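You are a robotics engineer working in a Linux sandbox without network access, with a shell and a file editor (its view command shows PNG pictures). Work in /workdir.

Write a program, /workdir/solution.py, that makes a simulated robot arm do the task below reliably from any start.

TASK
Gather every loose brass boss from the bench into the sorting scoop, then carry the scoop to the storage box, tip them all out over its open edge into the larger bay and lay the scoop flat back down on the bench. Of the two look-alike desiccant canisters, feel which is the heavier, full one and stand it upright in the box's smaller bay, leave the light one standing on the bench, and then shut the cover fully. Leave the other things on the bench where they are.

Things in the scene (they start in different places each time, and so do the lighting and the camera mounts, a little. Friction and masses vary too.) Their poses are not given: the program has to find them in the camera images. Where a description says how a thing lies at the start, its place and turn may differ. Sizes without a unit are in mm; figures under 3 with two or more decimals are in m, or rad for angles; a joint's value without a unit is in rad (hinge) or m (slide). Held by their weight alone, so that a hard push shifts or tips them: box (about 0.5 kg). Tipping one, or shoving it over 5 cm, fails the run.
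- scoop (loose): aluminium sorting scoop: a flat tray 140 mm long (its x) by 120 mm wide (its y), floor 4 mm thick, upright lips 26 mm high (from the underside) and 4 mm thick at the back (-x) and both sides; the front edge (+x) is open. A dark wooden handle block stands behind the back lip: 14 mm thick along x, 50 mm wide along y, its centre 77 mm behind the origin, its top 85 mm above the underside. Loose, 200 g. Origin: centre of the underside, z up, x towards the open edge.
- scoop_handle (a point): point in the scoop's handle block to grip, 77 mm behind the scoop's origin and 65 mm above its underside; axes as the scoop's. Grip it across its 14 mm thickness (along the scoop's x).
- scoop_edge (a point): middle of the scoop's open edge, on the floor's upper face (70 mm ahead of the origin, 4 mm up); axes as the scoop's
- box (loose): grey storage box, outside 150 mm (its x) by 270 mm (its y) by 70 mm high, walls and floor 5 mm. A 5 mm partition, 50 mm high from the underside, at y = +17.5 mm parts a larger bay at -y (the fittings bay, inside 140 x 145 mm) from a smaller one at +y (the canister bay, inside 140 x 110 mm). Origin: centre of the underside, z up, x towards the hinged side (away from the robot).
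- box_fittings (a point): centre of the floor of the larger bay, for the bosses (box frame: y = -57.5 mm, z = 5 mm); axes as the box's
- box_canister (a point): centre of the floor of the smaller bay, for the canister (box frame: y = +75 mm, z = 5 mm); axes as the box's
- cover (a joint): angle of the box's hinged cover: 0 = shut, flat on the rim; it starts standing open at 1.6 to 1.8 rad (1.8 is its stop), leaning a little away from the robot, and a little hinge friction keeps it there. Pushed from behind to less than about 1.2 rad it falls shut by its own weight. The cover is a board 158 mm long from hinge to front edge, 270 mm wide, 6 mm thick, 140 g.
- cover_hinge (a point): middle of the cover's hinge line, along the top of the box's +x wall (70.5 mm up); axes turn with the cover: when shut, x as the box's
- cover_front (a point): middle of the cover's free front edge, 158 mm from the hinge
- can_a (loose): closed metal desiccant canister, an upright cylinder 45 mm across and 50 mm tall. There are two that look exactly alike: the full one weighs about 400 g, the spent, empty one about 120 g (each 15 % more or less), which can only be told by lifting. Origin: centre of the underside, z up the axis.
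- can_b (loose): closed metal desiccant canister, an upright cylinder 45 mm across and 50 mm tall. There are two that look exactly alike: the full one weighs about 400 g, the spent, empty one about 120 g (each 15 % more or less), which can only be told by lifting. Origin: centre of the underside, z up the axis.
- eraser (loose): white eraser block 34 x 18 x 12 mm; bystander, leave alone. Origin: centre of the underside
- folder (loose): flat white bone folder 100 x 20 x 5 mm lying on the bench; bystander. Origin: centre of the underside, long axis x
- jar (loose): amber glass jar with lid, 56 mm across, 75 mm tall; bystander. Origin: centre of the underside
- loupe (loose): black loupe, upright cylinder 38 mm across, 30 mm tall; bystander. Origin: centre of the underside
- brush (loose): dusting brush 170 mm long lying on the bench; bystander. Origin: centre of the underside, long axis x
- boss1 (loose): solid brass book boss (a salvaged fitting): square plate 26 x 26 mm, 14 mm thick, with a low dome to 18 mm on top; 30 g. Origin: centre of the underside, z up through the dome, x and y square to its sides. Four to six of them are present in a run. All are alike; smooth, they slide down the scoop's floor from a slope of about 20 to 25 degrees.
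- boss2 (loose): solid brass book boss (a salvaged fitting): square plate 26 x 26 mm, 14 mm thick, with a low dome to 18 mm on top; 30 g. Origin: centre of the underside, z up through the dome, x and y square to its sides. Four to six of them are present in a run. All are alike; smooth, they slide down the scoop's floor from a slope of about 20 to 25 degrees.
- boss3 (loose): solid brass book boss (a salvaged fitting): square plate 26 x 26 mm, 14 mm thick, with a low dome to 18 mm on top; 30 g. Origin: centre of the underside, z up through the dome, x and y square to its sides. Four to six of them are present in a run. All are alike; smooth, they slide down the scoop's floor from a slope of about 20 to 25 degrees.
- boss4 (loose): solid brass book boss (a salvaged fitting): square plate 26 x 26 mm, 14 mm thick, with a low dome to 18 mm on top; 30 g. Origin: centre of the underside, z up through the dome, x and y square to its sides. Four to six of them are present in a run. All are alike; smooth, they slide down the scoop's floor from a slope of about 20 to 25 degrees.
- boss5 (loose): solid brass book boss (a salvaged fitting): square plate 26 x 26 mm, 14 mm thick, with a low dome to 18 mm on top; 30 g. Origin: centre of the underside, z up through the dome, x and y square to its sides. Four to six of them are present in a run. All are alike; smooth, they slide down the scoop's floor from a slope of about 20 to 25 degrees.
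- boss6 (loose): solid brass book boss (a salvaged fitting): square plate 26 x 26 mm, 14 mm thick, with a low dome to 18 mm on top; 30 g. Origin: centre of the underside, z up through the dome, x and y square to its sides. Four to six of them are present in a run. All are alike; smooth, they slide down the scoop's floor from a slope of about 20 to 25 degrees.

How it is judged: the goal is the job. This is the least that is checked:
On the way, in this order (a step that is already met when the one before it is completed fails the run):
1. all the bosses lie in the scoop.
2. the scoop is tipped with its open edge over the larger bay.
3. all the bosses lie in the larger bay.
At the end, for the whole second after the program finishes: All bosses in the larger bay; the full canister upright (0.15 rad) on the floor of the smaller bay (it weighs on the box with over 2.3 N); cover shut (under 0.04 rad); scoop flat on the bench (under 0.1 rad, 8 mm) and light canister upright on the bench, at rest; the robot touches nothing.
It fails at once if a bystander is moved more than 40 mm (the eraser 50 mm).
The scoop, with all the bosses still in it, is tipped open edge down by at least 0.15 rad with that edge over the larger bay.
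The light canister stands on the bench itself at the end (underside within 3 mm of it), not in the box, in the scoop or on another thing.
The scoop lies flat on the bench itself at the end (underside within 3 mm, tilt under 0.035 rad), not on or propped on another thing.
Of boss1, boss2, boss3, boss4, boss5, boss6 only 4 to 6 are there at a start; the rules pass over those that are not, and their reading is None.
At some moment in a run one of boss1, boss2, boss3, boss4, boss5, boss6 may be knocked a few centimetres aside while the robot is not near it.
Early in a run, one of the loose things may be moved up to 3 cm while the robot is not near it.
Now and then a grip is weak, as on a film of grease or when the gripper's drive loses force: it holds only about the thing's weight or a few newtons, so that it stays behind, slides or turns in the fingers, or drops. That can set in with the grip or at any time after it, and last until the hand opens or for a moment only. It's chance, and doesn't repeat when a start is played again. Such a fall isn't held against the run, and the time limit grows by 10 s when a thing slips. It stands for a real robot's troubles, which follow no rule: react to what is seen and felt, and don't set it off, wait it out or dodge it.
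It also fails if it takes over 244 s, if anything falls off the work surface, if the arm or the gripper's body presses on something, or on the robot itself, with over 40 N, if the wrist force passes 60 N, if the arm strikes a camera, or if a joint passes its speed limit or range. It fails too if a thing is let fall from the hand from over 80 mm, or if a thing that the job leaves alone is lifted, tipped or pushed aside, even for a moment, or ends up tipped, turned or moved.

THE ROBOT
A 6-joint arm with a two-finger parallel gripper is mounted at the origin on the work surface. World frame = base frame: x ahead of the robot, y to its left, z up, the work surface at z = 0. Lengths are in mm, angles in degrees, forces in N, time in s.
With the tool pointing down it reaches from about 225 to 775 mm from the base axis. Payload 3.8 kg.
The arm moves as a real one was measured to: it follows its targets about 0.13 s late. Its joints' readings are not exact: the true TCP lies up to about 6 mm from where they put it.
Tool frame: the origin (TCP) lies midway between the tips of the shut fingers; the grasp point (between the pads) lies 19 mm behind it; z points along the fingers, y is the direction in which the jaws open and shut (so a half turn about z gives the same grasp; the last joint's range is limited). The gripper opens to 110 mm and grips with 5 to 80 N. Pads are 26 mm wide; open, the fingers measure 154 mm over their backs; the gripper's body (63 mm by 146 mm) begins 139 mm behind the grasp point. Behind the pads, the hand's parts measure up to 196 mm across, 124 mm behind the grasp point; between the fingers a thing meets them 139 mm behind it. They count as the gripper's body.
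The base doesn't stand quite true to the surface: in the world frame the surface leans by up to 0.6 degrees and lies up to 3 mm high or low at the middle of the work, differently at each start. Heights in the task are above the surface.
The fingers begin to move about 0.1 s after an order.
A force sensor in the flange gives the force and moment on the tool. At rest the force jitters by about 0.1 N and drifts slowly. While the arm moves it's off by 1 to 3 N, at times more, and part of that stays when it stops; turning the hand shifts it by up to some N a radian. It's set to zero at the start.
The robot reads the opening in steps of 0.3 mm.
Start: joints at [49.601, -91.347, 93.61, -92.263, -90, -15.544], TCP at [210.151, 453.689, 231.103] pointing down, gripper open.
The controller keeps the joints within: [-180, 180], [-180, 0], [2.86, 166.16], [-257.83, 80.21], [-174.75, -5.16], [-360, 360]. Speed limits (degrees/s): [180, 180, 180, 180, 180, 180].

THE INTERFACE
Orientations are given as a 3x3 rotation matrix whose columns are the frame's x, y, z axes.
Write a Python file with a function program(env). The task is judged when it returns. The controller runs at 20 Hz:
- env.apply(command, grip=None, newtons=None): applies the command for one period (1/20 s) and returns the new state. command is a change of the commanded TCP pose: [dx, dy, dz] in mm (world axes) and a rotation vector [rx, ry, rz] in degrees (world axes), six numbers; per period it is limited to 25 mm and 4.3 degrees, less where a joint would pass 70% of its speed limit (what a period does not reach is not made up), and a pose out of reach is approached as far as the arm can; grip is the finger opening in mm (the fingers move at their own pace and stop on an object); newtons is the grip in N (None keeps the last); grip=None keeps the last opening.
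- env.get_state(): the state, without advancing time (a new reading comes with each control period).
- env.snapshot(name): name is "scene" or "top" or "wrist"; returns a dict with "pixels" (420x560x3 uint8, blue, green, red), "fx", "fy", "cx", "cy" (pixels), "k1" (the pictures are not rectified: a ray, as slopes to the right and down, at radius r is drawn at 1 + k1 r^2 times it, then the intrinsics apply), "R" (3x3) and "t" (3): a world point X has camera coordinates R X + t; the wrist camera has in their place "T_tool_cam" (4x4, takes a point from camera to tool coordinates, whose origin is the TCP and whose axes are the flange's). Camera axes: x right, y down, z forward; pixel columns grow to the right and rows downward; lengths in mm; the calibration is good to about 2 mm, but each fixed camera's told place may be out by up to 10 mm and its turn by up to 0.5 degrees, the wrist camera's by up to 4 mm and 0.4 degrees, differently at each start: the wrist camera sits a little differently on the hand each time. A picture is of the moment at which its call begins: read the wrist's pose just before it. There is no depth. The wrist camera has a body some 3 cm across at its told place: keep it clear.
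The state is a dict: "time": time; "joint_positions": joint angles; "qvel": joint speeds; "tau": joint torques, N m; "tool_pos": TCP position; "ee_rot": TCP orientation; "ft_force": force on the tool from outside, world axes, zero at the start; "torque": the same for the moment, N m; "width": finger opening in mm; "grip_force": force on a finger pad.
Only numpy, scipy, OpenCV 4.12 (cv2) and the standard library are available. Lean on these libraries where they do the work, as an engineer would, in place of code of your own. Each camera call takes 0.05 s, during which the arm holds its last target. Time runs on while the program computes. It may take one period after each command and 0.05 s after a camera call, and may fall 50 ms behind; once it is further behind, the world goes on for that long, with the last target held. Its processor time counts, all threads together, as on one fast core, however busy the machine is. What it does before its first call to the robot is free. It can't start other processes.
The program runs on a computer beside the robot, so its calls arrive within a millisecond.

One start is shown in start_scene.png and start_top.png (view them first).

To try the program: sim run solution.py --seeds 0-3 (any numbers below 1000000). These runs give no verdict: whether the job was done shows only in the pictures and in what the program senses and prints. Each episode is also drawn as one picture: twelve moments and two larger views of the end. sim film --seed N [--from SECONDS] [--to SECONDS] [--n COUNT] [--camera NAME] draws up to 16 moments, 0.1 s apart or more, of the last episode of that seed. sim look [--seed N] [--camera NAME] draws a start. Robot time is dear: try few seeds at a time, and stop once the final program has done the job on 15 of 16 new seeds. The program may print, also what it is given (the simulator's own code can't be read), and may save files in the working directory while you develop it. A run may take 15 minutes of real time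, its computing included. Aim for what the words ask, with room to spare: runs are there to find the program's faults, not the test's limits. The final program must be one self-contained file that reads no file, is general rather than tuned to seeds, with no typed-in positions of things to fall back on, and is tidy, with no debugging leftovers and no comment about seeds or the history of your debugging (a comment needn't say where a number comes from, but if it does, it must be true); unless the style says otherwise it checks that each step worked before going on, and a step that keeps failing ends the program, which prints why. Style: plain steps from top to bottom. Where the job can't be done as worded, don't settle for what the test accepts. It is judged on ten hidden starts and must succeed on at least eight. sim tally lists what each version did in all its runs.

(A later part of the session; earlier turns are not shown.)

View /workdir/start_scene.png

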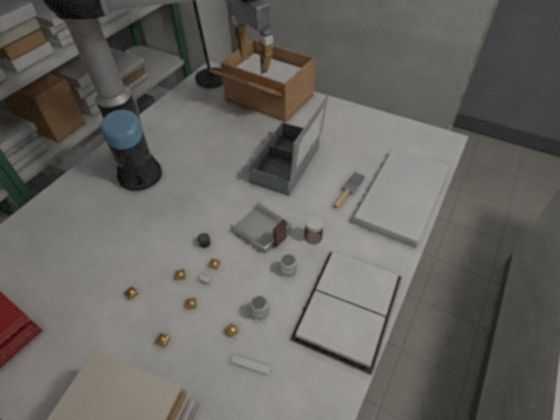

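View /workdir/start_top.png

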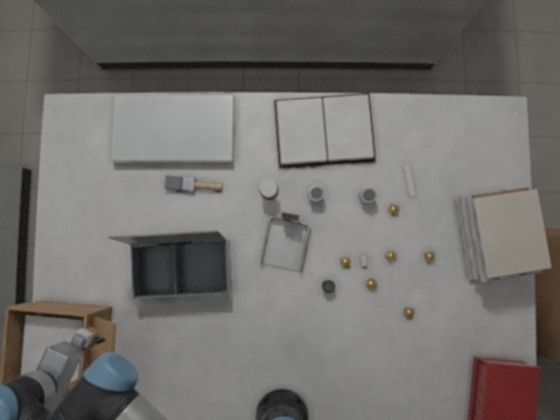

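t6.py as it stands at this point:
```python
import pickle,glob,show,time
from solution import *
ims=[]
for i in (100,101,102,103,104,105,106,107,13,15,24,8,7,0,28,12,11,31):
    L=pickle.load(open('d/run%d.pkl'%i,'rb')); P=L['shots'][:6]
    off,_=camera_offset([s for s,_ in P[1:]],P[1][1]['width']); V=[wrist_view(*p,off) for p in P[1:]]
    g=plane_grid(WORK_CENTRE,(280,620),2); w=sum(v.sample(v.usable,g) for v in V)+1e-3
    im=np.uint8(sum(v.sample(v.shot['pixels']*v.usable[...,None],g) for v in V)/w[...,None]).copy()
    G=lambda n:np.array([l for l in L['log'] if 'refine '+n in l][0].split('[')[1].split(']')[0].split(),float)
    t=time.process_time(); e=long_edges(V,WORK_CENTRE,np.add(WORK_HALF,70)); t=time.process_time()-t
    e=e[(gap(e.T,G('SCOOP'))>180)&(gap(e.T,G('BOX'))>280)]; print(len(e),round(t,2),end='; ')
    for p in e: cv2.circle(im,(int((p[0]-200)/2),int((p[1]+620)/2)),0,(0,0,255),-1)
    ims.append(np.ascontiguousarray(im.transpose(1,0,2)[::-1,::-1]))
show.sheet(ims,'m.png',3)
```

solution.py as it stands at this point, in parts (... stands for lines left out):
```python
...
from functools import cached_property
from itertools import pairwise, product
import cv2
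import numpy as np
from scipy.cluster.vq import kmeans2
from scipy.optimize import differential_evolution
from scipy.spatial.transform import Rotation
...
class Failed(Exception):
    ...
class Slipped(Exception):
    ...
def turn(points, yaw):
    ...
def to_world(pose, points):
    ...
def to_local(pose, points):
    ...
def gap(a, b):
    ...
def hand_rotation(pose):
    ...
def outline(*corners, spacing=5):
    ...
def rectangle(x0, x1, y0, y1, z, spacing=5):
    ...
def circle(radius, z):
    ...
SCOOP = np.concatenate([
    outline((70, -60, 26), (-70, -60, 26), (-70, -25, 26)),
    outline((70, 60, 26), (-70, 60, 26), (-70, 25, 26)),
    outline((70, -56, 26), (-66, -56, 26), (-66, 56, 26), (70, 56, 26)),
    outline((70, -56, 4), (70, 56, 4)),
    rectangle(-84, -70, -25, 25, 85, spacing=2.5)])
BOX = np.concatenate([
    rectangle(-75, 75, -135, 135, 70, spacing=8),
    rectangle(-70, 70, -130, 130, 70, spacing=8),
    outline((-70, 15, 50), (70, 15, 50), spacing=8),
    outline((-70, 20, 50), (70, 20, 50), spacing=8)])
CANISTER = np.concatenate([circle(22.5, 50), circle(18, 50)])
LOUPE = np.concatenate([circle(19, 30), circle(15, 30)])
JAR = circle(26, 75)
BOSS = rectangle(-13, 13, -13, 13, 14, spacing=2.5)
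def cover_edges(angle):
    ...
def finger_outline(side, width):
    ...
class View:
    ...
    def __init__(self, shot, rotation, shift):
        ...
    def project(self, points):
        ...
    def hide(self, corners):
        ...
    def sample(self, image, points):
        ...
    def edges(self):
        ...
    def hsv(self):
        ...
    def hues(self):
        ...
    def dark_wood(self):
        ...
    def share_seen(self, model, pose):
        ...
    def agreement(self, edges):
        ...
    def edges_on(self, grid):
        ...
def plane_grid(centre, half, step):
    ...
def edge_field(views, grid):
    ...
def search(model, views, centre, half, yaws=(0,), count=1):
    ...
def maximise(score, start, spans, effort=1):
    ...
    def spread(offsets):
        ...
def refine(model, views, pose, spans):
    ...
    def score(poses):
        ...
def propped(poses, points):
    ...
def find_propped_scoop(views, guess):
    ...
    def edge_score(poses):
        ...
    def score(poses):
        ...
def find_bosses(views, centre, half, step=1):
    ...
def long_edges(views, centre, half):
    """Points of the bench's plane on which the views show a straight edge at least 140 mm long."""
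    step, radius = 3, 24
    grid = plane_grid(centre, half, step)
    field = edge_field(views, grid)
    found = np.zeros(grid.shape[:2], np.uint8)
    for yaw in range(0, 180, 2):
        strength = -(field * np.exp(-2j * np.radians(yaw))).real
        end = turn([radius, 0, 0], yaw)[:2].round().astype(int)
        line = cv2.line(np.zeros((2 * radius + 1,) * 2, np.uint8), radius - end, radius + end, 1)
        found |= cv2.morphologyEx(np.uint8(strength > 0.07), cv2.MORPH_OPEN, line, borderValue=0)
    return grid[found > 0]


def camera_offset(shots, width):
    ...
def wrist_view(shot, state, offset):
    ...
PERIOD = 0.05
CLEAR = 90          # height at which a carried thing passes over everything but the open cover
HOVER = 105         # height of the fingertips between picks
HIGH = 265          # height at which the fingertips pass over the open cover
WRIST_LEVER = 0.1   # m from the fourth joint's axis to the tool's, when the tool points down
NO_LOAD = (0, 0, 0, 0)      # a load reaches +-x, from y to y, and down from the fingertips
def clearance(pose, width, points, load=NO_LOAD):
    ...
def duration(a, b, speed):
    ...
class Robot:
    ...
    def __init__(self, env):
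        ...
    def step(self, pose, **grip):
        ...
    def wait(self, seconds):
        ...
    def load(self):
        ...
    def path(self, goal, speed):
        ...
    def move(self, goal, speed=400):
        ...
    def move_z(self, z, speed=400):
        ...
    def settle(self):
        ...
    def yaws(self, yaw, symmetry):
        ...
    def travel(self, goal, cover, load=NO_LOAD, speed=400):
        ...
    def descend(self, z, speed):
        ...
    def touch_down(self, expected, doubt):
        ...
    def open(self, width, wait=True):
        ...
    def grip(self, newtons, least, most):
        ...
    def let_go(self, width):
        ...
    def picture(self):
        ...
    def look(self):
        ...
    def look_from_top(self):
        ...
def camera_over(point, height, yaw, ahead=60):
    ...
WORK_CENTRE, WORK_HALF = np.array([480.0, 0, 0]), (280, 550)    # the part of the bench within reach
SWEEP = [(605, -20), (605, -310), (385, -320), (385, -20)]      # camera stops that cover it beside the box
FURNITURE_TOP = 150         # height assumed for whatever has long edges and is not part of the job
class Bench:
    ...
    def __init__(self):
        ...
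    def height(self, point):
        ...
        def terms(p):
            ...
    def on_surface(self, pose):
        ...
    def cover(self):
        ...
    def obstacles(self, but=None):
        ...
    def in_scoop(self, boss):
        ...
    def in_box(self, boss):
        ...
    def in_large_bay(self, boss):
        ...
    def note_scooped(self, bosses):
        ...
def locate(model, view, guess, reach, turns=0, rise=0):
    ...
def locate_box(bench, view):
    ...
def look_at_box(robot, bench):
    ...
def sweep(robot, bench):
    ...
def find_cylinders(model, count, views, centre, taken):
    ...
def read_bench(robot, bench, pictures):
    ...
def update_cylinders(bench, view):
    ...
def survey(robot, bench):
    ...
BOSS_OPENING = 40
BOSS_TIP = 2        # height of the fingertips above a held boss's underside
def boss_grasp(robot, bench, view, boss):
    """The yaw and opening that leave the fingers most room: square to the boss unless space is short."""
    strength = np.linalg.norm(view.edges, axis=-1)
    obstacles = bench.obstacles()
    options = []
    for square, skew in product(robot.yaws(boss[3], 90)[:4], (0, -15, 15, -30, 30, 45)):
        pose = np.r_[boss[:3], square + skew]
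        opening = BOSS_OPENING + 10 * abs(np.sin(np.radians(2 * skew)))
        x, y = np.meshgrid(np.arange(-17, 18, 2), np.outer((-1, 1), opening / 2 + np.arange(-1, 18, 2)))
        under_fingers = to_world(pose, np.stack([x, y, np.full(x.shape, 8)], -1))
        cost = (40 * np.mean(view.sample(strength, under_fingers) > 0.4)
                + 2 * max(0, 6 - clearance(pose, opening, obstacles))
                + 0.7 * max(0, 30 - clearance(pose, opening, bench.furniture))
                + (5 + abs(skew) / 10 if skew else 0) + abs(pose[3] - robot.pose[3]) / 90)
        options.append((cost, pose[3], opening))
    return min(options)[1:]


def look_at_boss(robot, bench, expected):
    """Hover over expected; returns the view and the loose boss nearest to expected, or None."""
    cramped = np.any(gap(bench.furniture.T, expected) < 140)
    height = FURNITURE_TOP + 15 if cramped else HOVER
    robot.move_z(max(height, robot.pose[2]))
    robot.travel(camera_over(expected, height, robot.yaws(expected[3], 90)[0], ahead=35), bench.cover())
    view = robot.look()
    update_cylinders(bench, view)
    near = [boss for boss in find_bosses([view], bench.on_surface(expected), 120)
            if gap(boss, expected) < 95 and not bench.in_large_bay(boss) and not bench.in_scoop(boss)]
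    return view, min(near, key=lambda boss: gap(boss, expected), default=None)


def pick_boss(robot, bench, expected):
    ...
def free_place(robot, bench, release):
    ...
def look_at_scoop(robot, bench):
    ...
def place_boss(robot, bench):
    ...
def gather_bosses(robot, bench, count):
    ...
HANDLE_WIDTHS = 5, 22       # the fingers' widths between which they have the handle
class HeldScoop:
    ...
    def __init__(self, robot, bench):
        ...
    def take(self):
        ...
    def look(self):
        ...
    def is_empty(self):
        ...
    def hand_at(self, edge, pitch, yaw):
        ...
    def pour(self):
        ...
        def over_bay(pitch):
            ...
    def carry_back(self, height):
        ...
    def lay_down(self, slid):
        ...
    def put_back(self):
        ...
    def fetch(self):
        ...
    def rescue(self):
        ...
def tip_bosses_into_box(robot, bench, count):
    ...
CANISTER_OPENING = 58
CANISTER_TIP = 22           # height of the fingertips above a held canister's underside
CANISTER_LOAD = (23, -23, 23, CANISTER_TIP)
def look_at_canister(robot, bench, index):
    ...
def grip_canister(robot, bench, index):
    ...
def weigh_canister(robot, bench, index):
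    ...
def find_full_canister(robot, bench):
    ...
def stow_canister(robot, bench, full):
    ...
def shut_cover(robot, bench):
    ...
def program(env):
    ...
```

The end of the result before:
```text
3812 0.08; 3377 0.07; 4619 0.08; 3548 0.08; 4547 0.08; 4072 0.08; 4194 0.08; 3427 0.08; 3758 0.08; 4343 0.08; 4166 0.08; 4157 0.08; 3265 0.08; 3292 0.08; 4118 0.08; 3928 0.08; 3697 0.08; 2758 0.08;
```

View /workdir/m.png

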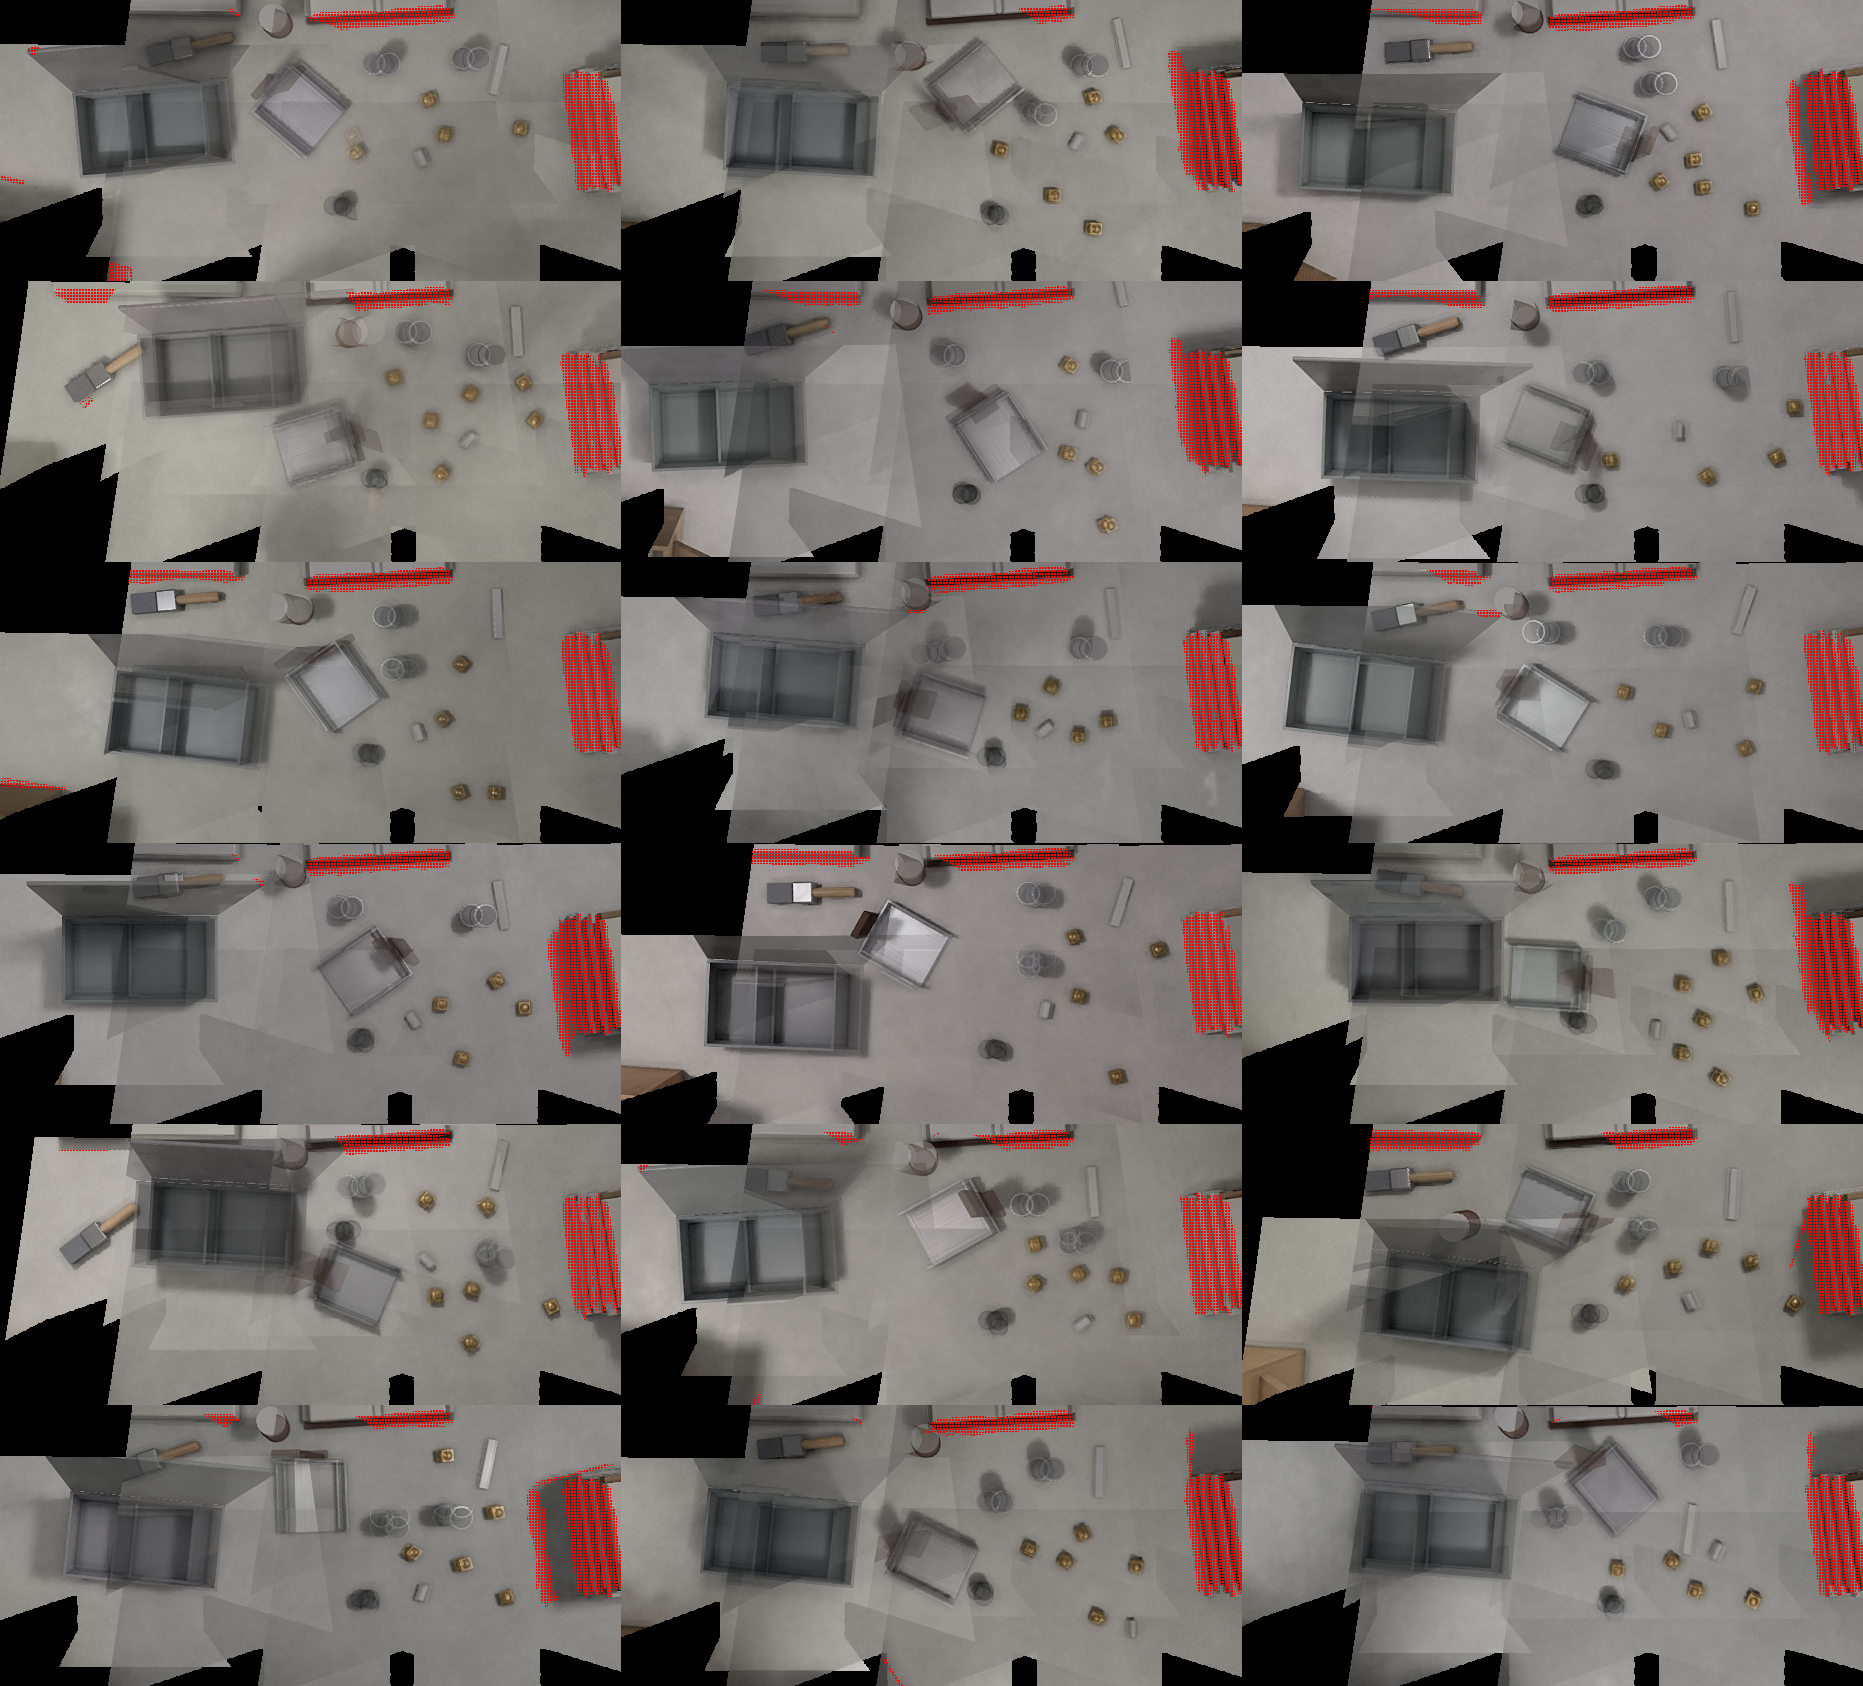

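```bash
cd /workdir; cat > t7.py <<'E'
import pickle,inspect,solution
from solution import *
src=inspect.getsource(long_edges); D=[]
for i in (100,101,102,103,104,105,106,107,13,15,24,8,7,0,28,12,11,31):
    P=pickle.load(open('d/run%d.pkl'%i,'rb'))['shots'][:6]
    off,_=camera_offset([s for s,_ in P[1:]],P[1][1]['width']); D.append([wrist_view(*p,off) for p in P[1:]])
for th in (.07,.12,.16,.2,.25):
    exec(src.replace('0.07',str(th))); o=[]
    for V in D:
        e=long_edges(V,WORK_CENTRE,np.add(WORK_HALF,70)); m=e[(e[:,0]<650)&(e[:,1]<-300)]
        o.append((int(-m[:,1].max()),int(np.ptp(m[:,0]))) if len(m) else None)
    print(th,o)
E
python3 t7.py
```

```text
0.07 [(506, 240), (473, 270), (467, 270), (500, 249), (476, 273), (503, 246), (503, 240), (503, 243), (503, 249), (476, 282), (500, 249), (479, 285), (506, 252), (497, 243), (476, 243), (434, 285), (506, 270), (506, 270)]
0.12 [(512, 234), (482, 270), (476, 258), (503, 234), (488, 255), (515, 246), (506, 240), (512, 243), (506, 243), (479, 279), (509, 240), (488, 270), (509, 240), (500, 240), (509, 240), (443, 249), (515, 270), (515, 270)]
0.16 [(515, 234), (491, 267), (476, 243), (512, 231), (494, 234), (515, 240), (512, 237), (512, 237), (515, 237), (485, 273), (512, 237), (491, 270), (512, 237), (506, 240), (518, 237), (449, 240), (515, 267), (515, 270)]
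0.2 [(518, 234), (494, 234), (518, 231), (515, 219), (500, 234), (554, 228), (515, 234), (515, 228), (521, 231), (488, 267), (515, 231), (500, 240), (515, 234), (512, 240), (518, 231), (452, 228), (515, 267), (518, 237)]
0.25 [(530, 225), (521, 219), (533, 222), (551, 213), (533, 210), (554, 225), (536, 225), (515, 228), (539, 213), (530, 225), (536, 225), (512, 228), (539, 225), (515, 225), (524, 219), (530, 222), (518, 237), (518, 234)]
```

```bash
cd /workdir; sed -i 's/np.uint8(strength > 0.07)/np.uint8(strength > 0.24)/; s/0.7 \* max(0, 30 - clearance(pose, opening, bench.furniture))/0.7 * max(0, 45 - clearance(pose, opening, bench.furniture))/; s/gap(bench.furniture.T, expected) < 140/gap(bench.furniture.T, expected) < 160/' solution.py; sed -n '/^# -* moving/,$p' solution.py | head -420
```

```bash
cd /workdir; sed -n '/^# -* moving/,$p' solution.py | tail -n +421; wc -l solution.py; awk 'length>120' solution.py
```

```text
# ------------------------------------------------------------------------------------ moving

PERIOD = 0.05
CLEAR = 90          # height at which a carried thing passes over everything but the open cover
HOVER = 105         # height of the fingertips between picks
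HIGH = 265          # height at which the fingertips pass over the open cover
WRIST_LEVER = 0.1   # m from the fourth joint's axis to the tool's, when the tool points down
NO_LOAD = (0, 0, 0, 0)      # a load reaches +-x, from y to y, and down from the fingertips


def clearance(pose, width, points, load=NO_LOAD):
    """Room between world points and the hand (fingers, body, camera, load) pointing down at pose."""
    x, y, h = to_local(pose, points).T
    y = -y
    half_x = np.where(h > 110, 32, 13)
    half_y = np.maximum(width / 2 + np.interp(h, [0, 100], [3, 43]), 73 * (h > 152))
    hand = np.max([abs(x) - half_x, abs(y) - half_y, -h], 0)
    camera = np.max([abs(x + 50) - 35, abs(y - 10) - 20, 198 - h], 0)
    held = np.max([abs(x) - load[0], load[1] - y, y - load[2], -h - load[3]], 0)
    return np.min([hand, camera, held], initial=np.inf)


def duration(a, b, speed):
    """Time for an eased move from a to b whose speed peaks at no more than speed."""
    distance, angle = np.linalg.norm(b[:3] - a[:3]), np.linalg.norm(b[3:] - a[3:])
    swing = np.degrees(np.arctan2(b[1], b[0]) - np.arctan2(a[1], a[0]))
    roll = abs(b[3] - a[3] - swing)
    return max(np.pi / 2 * max(distance / speed, angle / 80, roll / 110), np.sqrt(distance / 250), 0.15)


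class Robot:
    """The arm, its gripper and its wrist camera."""

    def __init__(self, env):
        self.env = env
        self.state = env.get_state()
        axes = self.state["ee_rot"]
        self.pose = np.r_[self.state["tool_pos"], np.degrees(np.arctan2(axes[1, 0], axes[0, 0])), 0]
        self.opening = self.state["width"]
        self.hold = None        # the least and most that the fingers' width may be while they hold a thing
        self.camera_offset = np.zeros(3)

    def step(self, pose, **grip):
        """Command one period; raises Slipped if the fingers' width shows that the hold is lost."""
        spin = (hand_rotation(pose) * hand_rotation(self.pose).inv()).as_rotvec(degrees=True)
        self.state = self.env.apply(np.r_[pose[:3] - self.pose[:3], spin], **grip)
        self.pose = np.array(pose, float)
        if np.hypot(*self.state["ft_force"][:2]) > 35:
            raise Failed("the hand ran into something")
        if self.hold and not self.hold[0] <= self.state["width"] <= self.hold[1]:
            self.hold = None
            raise Slipped("the fingers lost their hold")

    def wait(self, seconds):
        for _ in range(round(seconds / PERIOD)):
            self.step(self.pose)

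    def load(self):
        """The downward pull on the tool at rest, plus an offset: the mean of force sensor and wrist torque."""
        self.wait(0.3)
        readings = []
        for _ in range(8):
            self.step(self.pose)
            readings += [-self.state["ft_force"][2], -self.state["tau"][3] / WRIST_LEVER]
        return np.mean(readings)

    def path(self, goal, speed):
        start, goal = self.pose, np.array(goal, float)
        if np.allclose(start, goal):
            return [goal]
        count = int(np.ceil(duration(start, goal, speed) / PERIOD))
        return start + np.outer(0.5 - 0.5 * np.cos(np.linspace(0, np.pi, count + 1)[1:]), goal - start)

    def move(self, goal, speed=400):
        for pose in self.path(goal, speed):
            self.step(pose)

    def move_z(self, z, speed=400):
        self.move(np.r_[self.pose[:2], z, self.pose[3:]], speed)

    def settle(self):
        """Let the arm catch up, and make good any part of a move that the controller cut off."""
        self.wait(0.25)
        for _ in range(10):
            if np.abs(self.state["qvel"]).max() < 0.8:
                break
            self.wait(PERIOD)
        goal = self.pose
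        lag = (Rotation.from_matrix(self.state["ee_rot"]) * hand_rotation(goal).inv()).as_rotvec(degrees=True)
        if np.linalg.norm(self.state["tool_pos"] - goal[:3]) > 2 or abs(lag[2]) > 1:
            self.pose = np.r_[self.state["tool_pos"], goal[3] + lag[2], goal[4]]
            self.move(goal)
            self.wait(0.3)

    def yaws(self, yaw, symmetry):
        """The hand's yaws equal to yaw up to symmetry and within the last joint's range, nearest first."""
        options = yaw % symmetry + symmetry * np.arange(-720 // symmetry, 360 // symmetry)
        options = options[abs(options + 180) < 270]
        return options[np.argsort(abs(options - self.pose[3]))]

    def travel(self, goal, cover, load=NO_LOAD, speed=400):
        """Rise clear of the bench and go to goal by the quickest route that misses the cover."""
        goal = np.array(goal, float)
        if self.pose[2] < HOVER - 8:
            self.move_z(HOVER, speed)
        start, width = self.pose, max(self.opening, self.state["width"])
        top = max(HIGH + load[3], start[2], goal[2])
        routes = [[start, goal],
                  [start, np.r_[goal[:2], start[2], goal[3:]], goal],
                  [start, np.r_[start[:2], goal[2], start[3:]], goal]]
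        for dx, dy, yaw in product((0, -70, -140), (0, -80), (start[3], goal[3])):
            routes.append([start, np.r_[min(start[0], goal[0]) + dx, min(start[1], goal[1]) + dy,
                                        max(start[2], goal[2]), yaw, goal[4]], goal])
        routes.sort(key=lambda route: sum(duration(a, b, speed) for a, b in pairwise(route)))
        wanted = min(20, *(clearance(end, width, cover, load) - 1 for end in (start, goal)))
        for route in routes:
            poses = np.concatenate([np.linspace(a, b, 25) for a, b in pairwise(route)])
            if all(np.hypot(*p[:2]) > 200 and clearance(p, width, cover, load) >= wanted for p in poses):
                break
        else:
            route = [start, np.r_[start[:2], top, start[3:]], np.r_[goal[:2], top, goal[3:]], goal]
        for pose in route[1:]:
            self.move(pose, speed)

    def descend(self, z, speed):
        """Go down to z; False if something pushes back on the way."""
        free = self.state["ft_force"][2]
        path = self.path(np.r_[self.pose[:2], z, self.pose[3:]], speed)
        for pose in [*path, *[path[-1]] * 4]:
            self.step(pose)
            if self.state["ft_force"][2] - free > 10:
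                return False
        return True

    def touch_down(self, expected, doubt):
        """Lower until the hand or its load meets something near height expected; returns the height, or None."""
        if self.descend(min(self.pose[2], expected + doubt), 220):
            forces = [self.state["ft_force"][2]]
            while forces[-1] - np.median(forces[-14:]) < 4.5:
                if self.pose[2] < expected - doubt - 4:
                    return None
                self.step(self.pose - [0, 0, 0.55, 0, 0])
                forces.append(self.state["ft_force"][2])
        height = self.state["tool_pos"][2] + 0.2
        self.step(np.r_[self.pose[:2], height, self.pose[3:]])
        return height

    def open(self, width, wait=True):
        self.hold, self.opening = None, width
        self.step(self.pose, grip=width, newtons=20)
        for _ in range(40 * wait):
            if abs(self.state["width"] - width) < 1:
                break
            self.step(self.pose)

    def grip(self, newtons, least, most):
        """Shut the fingers; raises Slipped unless they hold firmly a thing from least to most wide."""
        opening = self.opening
        for _ in range(3):
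            self.opening = 0
            self.step(self.pose, grip=0, newtons=newtons)
            widths = []
            while len(widths) < 8 or (np.ptp(widths[-4:]) > 0.4 and len(widths) < 40):
                self.step(self.pose)
                widths.append(self.state["width"])
            if not least <= widths[-1] <= most:
                raise Slipped(f"the fingers stopped at {widths[-1]:.0f} mm")
            if self.state["grip_force"] > 0.7 * newtons:
                self.hold = least, most
                return
            self.open(opening)
        raise Slipped("the grip stays weak")

    def let_go(self, width):
        """Open the fingers and lift them clear."""
        self.open(width)
        self.move(np.r_[self.pose[:2], max(self.pose[2], HOVER), self.pose[3:]])

    def picture(self):
        """A wrist picture at rest, and the state in which it was taken."""
        self.settle()
        state = self.env.get_state()
        return self.env.snapshot("wrist"), state

    def look(self):
        return wrist_view(*self.picture(), self.camera_offset)

    def look_from_top(self):
        shot = self.env.snapshot("top")
        return View(shot, shot["R"], shot["t"])


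def camera_over(point, height, yaw, ahead=60):
    """The hand's pose that shows point clear of the fingers; at the default the camera is right above it."""
    return np.r_[point[:2] + turn([ahead, 0, 0], yaw)[:2], height, yaw, 0]


# ----------------------------------------------------------------------------------- the bench

WORK_CENTRE, WORK_HALF = np.array([480.0, 0, 0]), (280, 550)    # the part of the bench within reach
SWEEP = [(605, -20), (605, -310), (385, -320), (385, -20)]      # camera stops that cover it beside the box
FURNITURE_TOP = 150         # height assumed for whatever has long edges and is not part of the job


class Bench:
    """What is known of the bench and of the things on it."""

    def __init__(self):
        self.box = self.scoop = None
        self.canisters, self.bystanders = [], []
        self.loose, self.scooped = [], []       # bosses: on the bench; in the scoop, in its frame
        self.boxed = 0                          # bosses in the larger bay
        self.furniture = None                   # points taken as the tops of books and the like
        self.touches = []

    def height(self, point):
        """The surface's height at point and a bound on its error, from a plane through the touches."""
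        def terms(p):
            return np.array([1, *(p[:2] - WORK_CENTRE[:2])])
        rows = np.array([terms(t) for t in self.touches]).reshape(-1, 3)
        noise = 0.7
        spread = np.linalg.inv(np.diag([4.0 ** -2, 0.008 ** -2, 0.008 ** -2]) + rows.T @ rows / noise ** 2)
        plane = spread @ rows.T @ np.array([t[2] for t in self.touches]) / noise ** 2
        return terms(point) @ plane, 2 + 2.2 * np.sqrt(terms(point) @ spread @ terms(point))

    def on_surface(self, pose):
        return np.r_[pose[:2], self.height(pose)[0], pose[3:]]

    def cover(self):
        """Points that fill the space where the open cover may stand."""
        angle, r, y = np.meshgrid([1.58, 1.83], np.linspace(0, 160, 9), np.linspace(-135, 135, 15))
        local = np.stack([75 - r * np.cos(angle), y, 70.5 + r * np.sin(angle)], -1)
        return to_world(self.box, local.reshape(-1, 3))

    def obstacles(self, but=None):
        """Points on the upper edges of every tall thing except the one at pose but."""
        things = [(BOX, self.box), (SCOOP, self.scoop), *self.bystanders]
        things += [(CANISTER, pose) for pose in self.canisters]
        return np.concatenate([self.cover()] + [to_world(pose, model[:, 0])
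                                                for model, pose in things if pose is not but])

    def in_scoop(self, boss):
        x, y, _ = to_local(self.scoop, boss)
        return -68 < x < 60 and abs(y) < 56

    def in_box(self, boss):
        x, y, _ = to_local(self.box, boss)
        return abs(x) < 80 and abs(y) < 140

    def in_large_bay(self, boss):
        x, y, _ = to_local(self.box, boss)
        return abs(x) < 72 and -132 < y < 17

    def note_scooped(self, bosses):
        self.scooped = [np.r_[to_local(self.scoop, boss)[:2], 4, boss[3] - self.scoop[3]]
                        for boss in bosses if self.in_scoop(boss)]


def locate(model, view, guess, reach, turns=0, rise=0):
    """The pose of a thing that was last at guess, and the score of the fit."""
    yaws = guess[3] + np.arange(-turns, turns + 1, 3.0)
    start, = search(model, [view], guess, reach, yaws)
    return refine(model, [view], start, (5, 5, rise, 3 * bool(turns)))


def locate_box(bench, view):
    box, score = locate(BOX, view, bench.box, 45, turns=15, rise=7)
    if score < 0.3:
        raise Failed("the open box is not where it was")
    bench.box = box


def look_at_box(robot, bench):
    robot.travel(camera_over(bench.box, HIGH, robot.yaws(bench.box[3], 180)[0]), bench.cover())
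    view = robot.look()
    locate_box(bench, view)
    bench.boxed = sum(map(bench.in_large_bay, find_bosses([view], bench.box + [0, 0, 5, 0], 150)))
    return view


def sweep(robot, bench):
    """Pictures from above the box and the rest of the bench."""
    yaw = robot.yaws(180, 360)[0]
    robot.open(110, wait=False)
    pictures = []
    for point in [bench.box, *SWEEP]:
        robot.travel(camera_over(np.array(point), 300, yaw), bench.cover())
        pictures.append(robot.picture())
    return pictures


def find_cylinders(model, count, views, centre, taken):
    """Up to count poses that fit the model well and are not taken by another thing."""
    fits = []
    for start in search(model, views, centre, WORK_HALF, count=count + 3):
        if all(gap(start, other) > 35 for other in taken):
            pose, score = refine(model, views, start, (4, 4, 6, 0))
            fits.append((score / (0.5 + sum(view.share_seen(model, pose) for view in views)), pose))
    fits.sort(key=lambda fit: -fit[0])
    return [pose for score, pose in fits[:count] if score > 0.26]


def read_bench(robot, bench, pictures):
    """Find the scoop, the canisters, the tall bystanders and the bosses in the pictures of a sweep."""
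    views = [wrist_view(*picture, robot.camera_offset) for picture in pictures]
    locate_box(bench, views[0])
    centre = bench.on_surface(WORK_CENTRE)

    start, = search(SCOOP, views, centre, WORK_HALF, np.arange(0, 360, 5.0))
    bench.scoop, score = refine(SCOOP, views, start, (5, 5, 8, 4))
    if score < 0.3 * sum(view.share_seen(SCOOP, bench.scoop) for view in views):
        raise Failed("the scoop is not to be seen lying flat")

    loupes = find_cylinders(LOUPE, 1, views, centre, [])
    bench.canisters = find_cylinders(CANISTER, 2, views, centre, loupes)
    jars = find_cylinders(JAR, 1, views, centre, loupes + bench.canisters)
    bench.bystanders = [(LOUPE, pose) for pose in loupes] + [(JAR, pose) for pose in jars]

    bosses = [boss for boss in find_bosses(views, centre, WORK_HALF, step=2) if not bench.in_box(boss)]
    bosses += filter(bench.in_box, find_bosses(views[:1], bench.box + [0, 0, 5, 0], 170))
    bench.note_scooped(bosses)
    bench.boxed = sum(map(bench.in_large_bay, bosses))
    bench.loose = [boss for boss in bosses if not bench.in_scoop(boss) and not bench.in_large_bay(boss)]


def update_cylinders(bench, view):
    """Bring up to date the canisters and tall bystanders that the view shows."""
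    for model, pose in bench.bystanders + [(CANISTER, pose) for pose in bench.canisters]:
        if view.share_seen(model, pose) > 0.8:
            found, score = locate(model, view, pose, 33)
            if score > 0.42:
                pose[:] = found


def survey(robot, bench):
    """Calibrate the wrist camera and find everything; returns the number of bosses."""
    top = robot.look_from_top()
    bench.box, = search(BOX, [top], WORK_CENTRE, WORK_HALF, np.arange(-45, 46, 3.0))
    pictures = sweep(robot, bench)
    robot.camera_offset, score = camera_offset([shot for shot, _ in pictures], robot.state["width"])
    if score < 0.3:
        raise Failed("the fingertips are not to be seen in the wrist camera")
    read_bench(robot, bench, pictures)
    views = [wrist_view(*picture, robot.camera_offset) for picture in pictures]
    edges = long_edges(views, WORK_CENTRE, np.add(WORK_HALF, 70))
    edges = edges[(gap(edges.T, bench.scoop) > 180) & (gap(edges.T, bench.box) > 280)]
    bench.furniture = edges + [0, 0, FURNITURE_TOP]
    count = max(len(bench.loose), len(find_bosses([top], WORK_CENTRE, WORK_HALF, step=2)))
    if not count:
        raise Failed("no boss is to be seen")
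    return count


# ---------------------------------------------------------------------------------- the bosses

BOSS_OPENING = 40
BOSS_TIP = 2        # height of the fingertips above a held boss's underside


def boss_grasp(robot, bench, view, boss):
    """The yaw and opening that leave the fingers most room: square to the boss unless space is short."""
    strength = np.linalg.norm(view.edges, axis=-1)
    obstacles = bench.obstacles()
    options = []
    for square, skew in product(robot.yaws(boss[3], 90)[:4], (0, -15, 15, -30, 30, 45)):
        pose = np.r_[boss[:3], square + skew]
        opening = BOSS_OPENING + 10 * abs(np.sin(np.radians(2 * skew)))
        x, y = np.meshgrid(np.arange(-17, 18, 2), np.outer((-1, 1), opening / 2 + np.arange(-1, 18, 2)))
        under_fingers = to_world(pose, np.stack([x, y, np.full(x.shape, 8)], -1))
        cost = (40 * np.mean(view.sample(strength, under_fingers) > 0.4)
                + 2 * max(0, 6 - clearance(pose, opening, obstacles))
                + 0.7 * max(0, 45 - clearance(pose, opening, bench.furniture))
                + (5 + abs(skew) / 10 if skew else 0) + abs(pose[3] - robot.pose[3]) / 90)
        options.append((cost, pose[3], opening))
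    return min(options)[1:]


def look_at_boss(robot, bench, expected):
    """Hover over expected; returns the view and the loose boss nearest to expected, or None."""
    cramped = np.any(gap(bench.furniture.T, expected) < 160)
    height = FURNITURE_TOP + 15 if cramped else HOVER
    robot.move_z(max(height, robot.pose[2]))
    robot.travel(camera_over(expected, height, robot.yaws(expected[3], 90)[0], ahead=35), bench.cover())
    view = robot.look()
    update_cylinders(bench, view)
    near = [boss for boss in find_bosses([view], bench.on_surface(expected), 120)
            if gap(boss, expected) < 95 and not bench.in_large_bay(boss) and not bench.in_scoop(boss)]
    return view, min(near, key=lambda boss: gap(boss, expected), default=None)


def pick_boss(robot, bench, expected):
    """Pick up the loose boss nearest to expected; False if none lies there."""
    robot.open(BOSS_OPENING, wait=False)
    view, boss = look_at_boss(robot, bench, expected)
    if boss is not None and gap(boss, expected) > 15:
        view, boss = look_at_boss(robot, bench, boss)
    if boss is None:
        return False
    boss, _ = refine(BOSS, [view], boss, (2, 2, 0, 8))
    yaw, opening = boss_grasp(robot, bench, view, boss)
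    hover = robot.pose[2]
    robot.open(opening, wait=False)
    robot.travel([*boss[:2], hover, yaw, 0], bench.cover())

    level, doubt = bench.height(boss)
    on_a_floor = bench.in_box(boss) or (abs(to_local(bench.scoop, boss)[:2]) < (95, 60)).all()
    doubt += 5 * on_a_floor
    surface = robot.touch_down(level, doubt)
    if surface is None or surface > level + doubt + 3:
        raise Slipped("the fingers did not come down on the bench beside it")
    if not on_a_floor:
        bench.touches.append(np.r_[boss[:2], surface])
    robot.move_z(surface + BOSS_TIP)
    robot.grip(20, 10, 42)
    robot.move_z(hover)
    return True


def free_place(robot, bench, release):
    """A free place for the held boss, as far back in the scoop as may be: the hand's (x, y, z, yaw)."""
```

```text
    neighbours = [to_world(bench.scoop, to_world(boss, BOSS[:, 0])) for boss in bench.scooped]
    obstacles = np.concatenate([bench.obstacles(), *neighbours])
    obstacles = obstacles[gap(obstacles.T, bench.scoop) < 170]
    reach = 19 if robot.state["width"] > 27 else 13      # a boss held askew juts out further
    for margin, turned in product((4, 1.5), (0, 90)):
        yaws = robot.yaws(bench.scoop[3] + turned, 180)[:2]
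        for x, y, yaw in product(range(-47, 46, 4), (24, -24, 36, -36, 16, -16, 8, -8, 0), yaws):
            pose = np.r_[to_world(bench.scoop, [x, y, 4 + BOSS_TIP]), yaw]
            if clearance(pose, release, obstacles, (reach, -reach, reach, BOSS_TIP)) >= margin:
                return pose
    raise Failed("no free place is left in the scoop")


def look_at_scoop(robot, bench):
    """Locate the scoop and the bosses in it."""
    for _ in range(2):
        before = bench.on_surface(bench.scoop)
        robot.travel(camera_over(before, 135, robot.yaws(before[3], 180)[0], ahead=72), bench.cover())
        view = robot.look()
        bench.scoop, score = locate(SCOOP, view, before, 42, turns=15)
        if gap(before, bench.scoop) < 10:
            break
    if score < 0.3:
        raise Failed("the scoop does not lie flat where it was")
    bench.note_scooped(find_bosses([view], bench.scoop + [0, 0, 4, 0], 100))


def place_boss(robot, bench):
    """Set the held boss down in the scoop."""
    look_at_scoop(robot, bench)
    release = robot.state["width"] + 7
    place = free_place(robot, bench, release)
    robot.travel(np.r_[place[:2], HOVER, place[3], 0], bench.cover())
    surface, doubt = bench.height(place)
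    floor = robot.touch_down(surface + 4 + BOSS_TIP, doubt)
    if floor is not None and floor < surface + 4 + BOSS_TIP + doubt:
        bench.touches.append(np.r_[place[:2], floor - 4 - BOSS_TIP])
    robot.let_go(release)


def gather_bosses(robot, bench, count):
    """Put every loose boss in the scoop, and check that all count of them are accounted for."""
    for _ in range(6):
        try:
            while bench.loose:
                bench.loose.sort(key=lambda boss: gap(boss, bench.scoop))
                if pick_boss(robot, bench, bench.loose.pop(0)):
                    place_boss(robot, bench)
        except Slipped as slip:
            print(f"a boss was lost: {slip}")
            robot.let_go(BOSS_OPENING)
            robot.move_z(HIGH)
        else:
            look_at_box(robot, bench)
            look_at_scoop(robot, bench)
            if len(bench.scooped) + bench.boxed >= count:
                return
        read_bench(robot, bench, sweep(robot, bench))
        if not bench.loose:
            look_at_scoop(robot, bench)
            return
    raise Failed("the bosses could not all be gathered")


# ----------------------------------------------------------------------------------- the scoop

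HANDLE_WIDTHS = 5, 22       # the fingers' widths between which they have the handle


class HeldScoop:
    """The scoop, gripped by its handle."""

    def __init__(self, robot, bench):
        self.robot, self.bench = robot, bench
        obstacles = bench.obstacles(but=bench.scoop)
        grasps = [np.r_[to_world(bench.scoop, [-77, 0, tip]), yaw, 0]
                  for tip in (32, 44, 54, 64) for yaw in robot.yaws(bench.scoop[3] + 90, 180)[:2]]
        grasp = max(grasps, key=lambda pose: min(8, clearance(pose, 28, obstacles)))
        self.side = round(np.sin(np.radians(grasp[3] - bench.scoop[3])))    # 1 if the tool's y points ahead
        self.load = (62, *sorted((-8 * self.side, 150 * self.side)), grasp[2] - bench.scoop[2])
        self.grasp = grasp
        self.grasp_state = self.pose = self.score = None

    def take(self):
        """Grip the handle and note how the scoop sits in the hand."""
        robot, bench = self.robot, self.bench
        robot.open(28, wait=False)
        robot.travel(np.r_[self.grasp[:2], HOVER, self.grasp[3:]], bench.cover())
        if not robot.descend(self.grasp[2], 120):
            robot.move_z(HOVER)
            raise Slipped("the fingers landed on the handle")
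        robot.grip(60, *HANDLE_WIDTHS)
        shot, self.grasp_state = robot.picture()
        view = wrist_view(shot, self.grasp_state, robot.camera_offset)
        self.pose, self.score = refine(SCOOP, [view], bench.scoop, (1.5, 1.5, 0, 1.5))

    def look(self):
        """A view in which the scoop still lies as it was gripped; raises Slipped if it doesn't."""
        view = wrist_view(self.robot.picture()[0], self.grasp_state, self.robot.camera_offset)
        pose, score = refine(SCOOP, [view], self.pose, (1.5, 1.5, 14, 1))
        if score < 0.55 * self.score or abs(pose[2] - self.pose[2]) > 7:
            raise Slipped("it shifted in the fingers")
        return view

    def is_empty(self):
        view = self.look()
        floor = to_world(self.pose, plane_grid(np.array([0, 0, 12]), (60, 50), 2))
        return np.mean(view.sample(view.hues, floor) > 0) < 0.015

    def hand_at(self, edge, pitch, yaw):
        """The hand's pose, near yaw, that holds the open edge at a point of the box frame, pointing along y."""
        box = self.bench.box
        tip = to_local(self.pose, self.grasp) - [70, 0, 0]
        tip = Rotation.from_euler("ZY", [90, pitch], degrees=True).apply(tip)
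        exact = box[3] + 90 + self.grasp[3] - self.pose[3]
        return np.r_[to_world(box, edge + tip), yaw + (exact - yaw + 180) % 360 - 180, self.side * pitch]

    def pour(self):
        """Carry the scoop to the larger bay and tip it until it is empty."""
        robot, bench = self.robot, self.bench
        robot.move_z(self.grasp[2] + 10, 60)
        self.look()
        yaw = robot.yaws(bench.box[3] + 90 + self.grasp[3] - self.pose[3], 360)[0]

        def over_bay(pitch):
            """The edge dips into the bay while the underside stays clear of the end wall."""
            height = np.clip(80 - 40 * np.tan(np.radians(pitch)), 57, CLEAR + 10)
            return self.hand_at(np.array([0, -90, height]), pitch, yaw)

        level = self.hand_at(np.array([0, -90, CLEAR + 10]), -4, yaw)
        robot.move(np.r_[self.grasp[:2], level[2], self.grasp[3], level[4]], 200)
        robot.travel(level, bench.cover(), self.load, 300)
        self.look()
        robot.move(over_bay(14), 150)
        for steepest in (36, 44, 52):
            for pitch in np.arange(self.side * robot.pose[4], steepest, 0.65):
                robot.step(over_bay(pitch))
            robot.wait(0.4)
            if self.is_empty():
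                break
        else:
            raise Failed("the bosses do not slide out of the scoop")
        robot.move(over_bay(20), 200)
        robot.move(level, 200)

    def carry_back(self, height):
        """Bring the scoop, level and with its underside at height, over the place where it was picked up."""
        robot = self.robot
        above = self.grasp + [0, 0, height, 0, 0]
        if gap(robot.pose, above) > 1:
            robot.move(np.r_[robot.pose[:2], above[2], robot.pose[3], 0], 150)
            robot.travel(above, self.bench.cover(), self.load, 300)

    def lay_down(self, slid):
        """Lower the scoop, which may have slid this far down the fingers, to the bench and let go."""
        self.robot.step(self.robot.pose, newtons=25)
        self.robot.touch_down(self.grasp[2] + slid / 2, slid / 2 + 2)
        self.robot.let_go(28)

    def put_back(self):
        self.carry_back(CLEAR + 10)
        self.look()
        self.lay_down(slid=8)

    def fetch(self):
        """Grip the scoop where it has fallen from the hand; False if it needn't or can't be fetched."""
        robot, bench = self.robot, self.bench
        twist = self.grasp[3] - bench.scoop[3]
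        yaw = robot.pose[3] - twist
        guess = bench.on_surface(np.r_[robot.pose[:3] + turn([60, 0, 0], yaw), yaw])
        robot.open(28)
        robot.move(np.r_[robot.pose[:2], HIGH, robot.pose[3], 0])
        views = []
        for x in (40, -90):
            robot.move(camera_over(to_world(guess, [x, 0, 0]), HIGH, robot.pose[3]))
            views.append(robot.look())
        pose, score = find_propped_scoop(views, guess)
        if score < 0.3 or (gap(pose, bench.scoop) < 20 and abs(pose[4:]).max() < 4):
            return False
        attitude = pose[3] + twist, self.side * pose[4]
        grasp, approach = propped(pose[None], np.array([[-77, 0, 44], [-77, 0, 125]]))[0]
        robot.move([*approach[:2], HIGH, *attitude])
        robot.move([*approach, *attitude], 200)
        robot.move([*grasp, *attitude], 70)
        robot.wait(0.15)
        robot.grip(60, *HANDLE_WIDTHS)
        robot.move_z(grasp[2] + CLEAR, 100)
        return True

    def rescue(self):
        """After a slip, get the scoop back to its place on the bench."""
        robot = self.robot
        for _ in range(3):
            try:
                robot.hold = None
                robot.wait(0.5)
                if HANDLE_WIDTHS[0] <= robot.state["width"] <= HANDLE_WIDTHS[1] or self.fetch():
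                    robot.hold = HANDLE_WIDTHS
                    self.carry_back(CLEAR + 45)
                    self.lay_down(slid=50)
                return
            except Slipped as slip:
                print(f"the scoop slipped again: {slip}")
        raise Failed("the scoop could not be brought back")


def tip_bosses_into_box(robot, bench, count):
    """Gather and pour until no boss lies outside the larger bay and the scoop is back on the bench."""
    for _ in range(4):
        gather_bosses(robot, bench, count)
        if not bench.scooped:
            break
        scoop = HeldScoop(robot, bench)
        try:
            scoop.take()
            scoop.pour()
            scoop.put_back()
        except Slipped as slip:
            print(f"the scoop slipped: {slip}")
            scoop.rescue()
        else:
            look_at_scoop(robot, bench)
            look_at_box(robot, bench)
            if bench.boxed >= count and not bench.scooped:
                break
        read_bench(robot, bench, sweep(robot, bench))
    if bench.loose or bench.scooped or not bench.boxed:
        raise Failed("the bosses could not all be tipped into the larger bay")
    if bench.boxed < count:
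        print(f"{bench.boxed} of {count} bosses can be told apart in the larger bay, and none is seen elsewhere")


# ------------------------------------------------------------------------------- the canisters

CANISTER_OPENING = 58
CANISTER_TIP = 22           # height of the fingertips above a held canister's underside
CANISTER_LOAD = (23, -23, 23, CANISTER_TIP)


def look_at_canister(robot, bench, index):
    robot.open(CANISTER_OPENING, wait=False)
    robot.travel(camera_over(bench.canisters[index], 125, robot.pose[3], ahead=45), bench.cover())
    view = robot.look()
    update_cylinders(bench, view)
    pose, score = locate(CANISTER, view, bench.on_surface(bench.canisters[index]), 36)
    if score < 0.3:
        raise Failed("a canister is not where it was")
    bench.canisters[index] = pose


def grip_canister(robot, bench, index):
    """Grip a canister; returns the reading of the load just before."""
    look_at_canister(robot, bench, index)
    canister = bench.canisters[index]
    obstacles = bench.obstacles(but=canister)
    grasps = [np.r_[canister[:3] + [0, 0, CANISTER_TIP], yaw, 0] for yaw in robot.yaws(robot.pose[3], 15)[:24]]
    grasp = max(grasps, key=lambda pose: min(10, clearance(pose, CANISTER_OPENING, obstacles)))
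    robot.travel(np.r_[grasp[:2], HOVER, grasp[3:]], bench.cover())
    if not robot.descend(grasp[2], 150):
        raise Slipped("the fingers landed on something")
    empty_handed = robot.load()
    robot.grip(22, 34, 52)
    return empty_handed


def weigh_canister(robot, bench, index):
    """Lift a canister a little and put it back; the weight counts if it kept its place in the fingers."""
    for _ in range(4):
        try:
            empty_handed = grip_canister(robot, bench, index)
            rest = robot.pose[2]
            robot.move_z(rest + 10, 25)
            weight = robot.load() - empty_handed
            landed = robot.touch_down(rest, 2)
            if landed is None or abs(landed - rest) > 3:
                raise Slipped("it slid in the fingers")
            return weight
        except Slipped as slip:
            print(f"a canister slipped while being weighed: {slip}")
        finally:
            robot.let_go(CANISTER_OPENING)
    raise Failed("a canister could not be weighed")


def find_full_canister(robot, bench):
    """The index of the heavier canister."""
    if len(bench.canisters) < 2:
        raise Failed("the two canisters are not to be seen standing upright")
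    rounds = []
    for _ in range(3):
        rounds.append([weigh_canister(robot, bench, index) for index in (0, 1)])
        weights = np.mean(rounds, axis=0)
        print(f"the canisters weigh {weights[0]:.1f} N and {weights[1]:.1f} N")
        if weights.max() > 2.6 and np.ptp(weights) > 1.2:
            return int(weights.argmax())
    raise Failed("the canisters' weights cannot be told apart")


def stow_canister(robot, bench, full):
    """Stand the full canister in the smaller bay."""
    light = bench.canisters[1 - full]
    for _ in range(4):
        bay = to_world(bench.box, [-12, 73, 5])
        try:
            grip_canister(robot, bench, full)
            places = [np.r_[bay[:2], CLEAR + 10 + CANISTER_TIP, yaw, 0] for yaw in robot.yaws(bench.box[3], 180)[:2]]
            place = max(places, key=lambda pose: min(15, clearance(pose - [0, 0, CLEAR, 0, 0], 54, bench.cover())))
            robot.move_z(place[2], 200)
            robot.travel(place, bench.cover(), CANISTER_LOAD, 300)
            robot.touch_down(bay[2] + CANISTER_TIP, 7)
        except Slipped as slip:
            print(f"the full canister slipped: {slip}")
        robot.let_go(54)
        view = look_at_box(robot, bench)
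        _, score = locate(CANISTER, view, np.r_[to_world(bench.box, [0, 75, 5]), 0], (51, 36), rise=4)
        if score > 0.35:
            return
        read_bench(robot, bench, sweep(robot, bench))
        if len(bench.canisters) < 2:
            raise Failed("the full canister is not to be seen standing upright")
        full = int(np.argmax([gap(canister, light) for canister in bench.canisters]))
    raise Failed("the full canister could not be stood in its bay")


# ----------------------------------------------------------------------------------- the cover

def shut_cover(robot, bench):
    """Push the cover from behind until it falls shut, and check that it lies on the rim."""
    along = np.clip(to_local(bench.box, np.zeros(3))[1], -90, 90)
    yaw = robot.yaws(bench.box[3], 180)[0]
    robot.open(10, wait=False)
    for _ in range(3):
        for x, z, speed in ((145, 250, 300), (145, 195, 200), (-5, 195, 130), (-5, HIGH, 300)):
            robot.move([*to_world(bench.box, [x, along, z]), yaw, 0], speed)
        robot.move(camera_over(bench.box, HIGH, yaw))
        angles = np.arange(0, 1.85, 0.02)
        scores = robot.look().agreement(to_world(bench.box, np.array([cover_edges(a) for a in angles])))
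        if angles[scores.argmax()] < 0.1:
            return
    raise Failed("the cover does not shut")


def program(env):
    robot, bench = Robot(env), Bench()
    try:
        count = survey(robot, bench)
        tip_bosses_into_box(robot, bench, count)
        stow_canister(robot, bench, find_full_canister(robot, bench))
        shut_cover(robot, bench)
        print(f"done: {count} bosses and the full canister are in the box, and the cover is shut")
    except (Failed, Slipped) as reason:
        print(f"stopped: {reason}")
1106 solution.py
```

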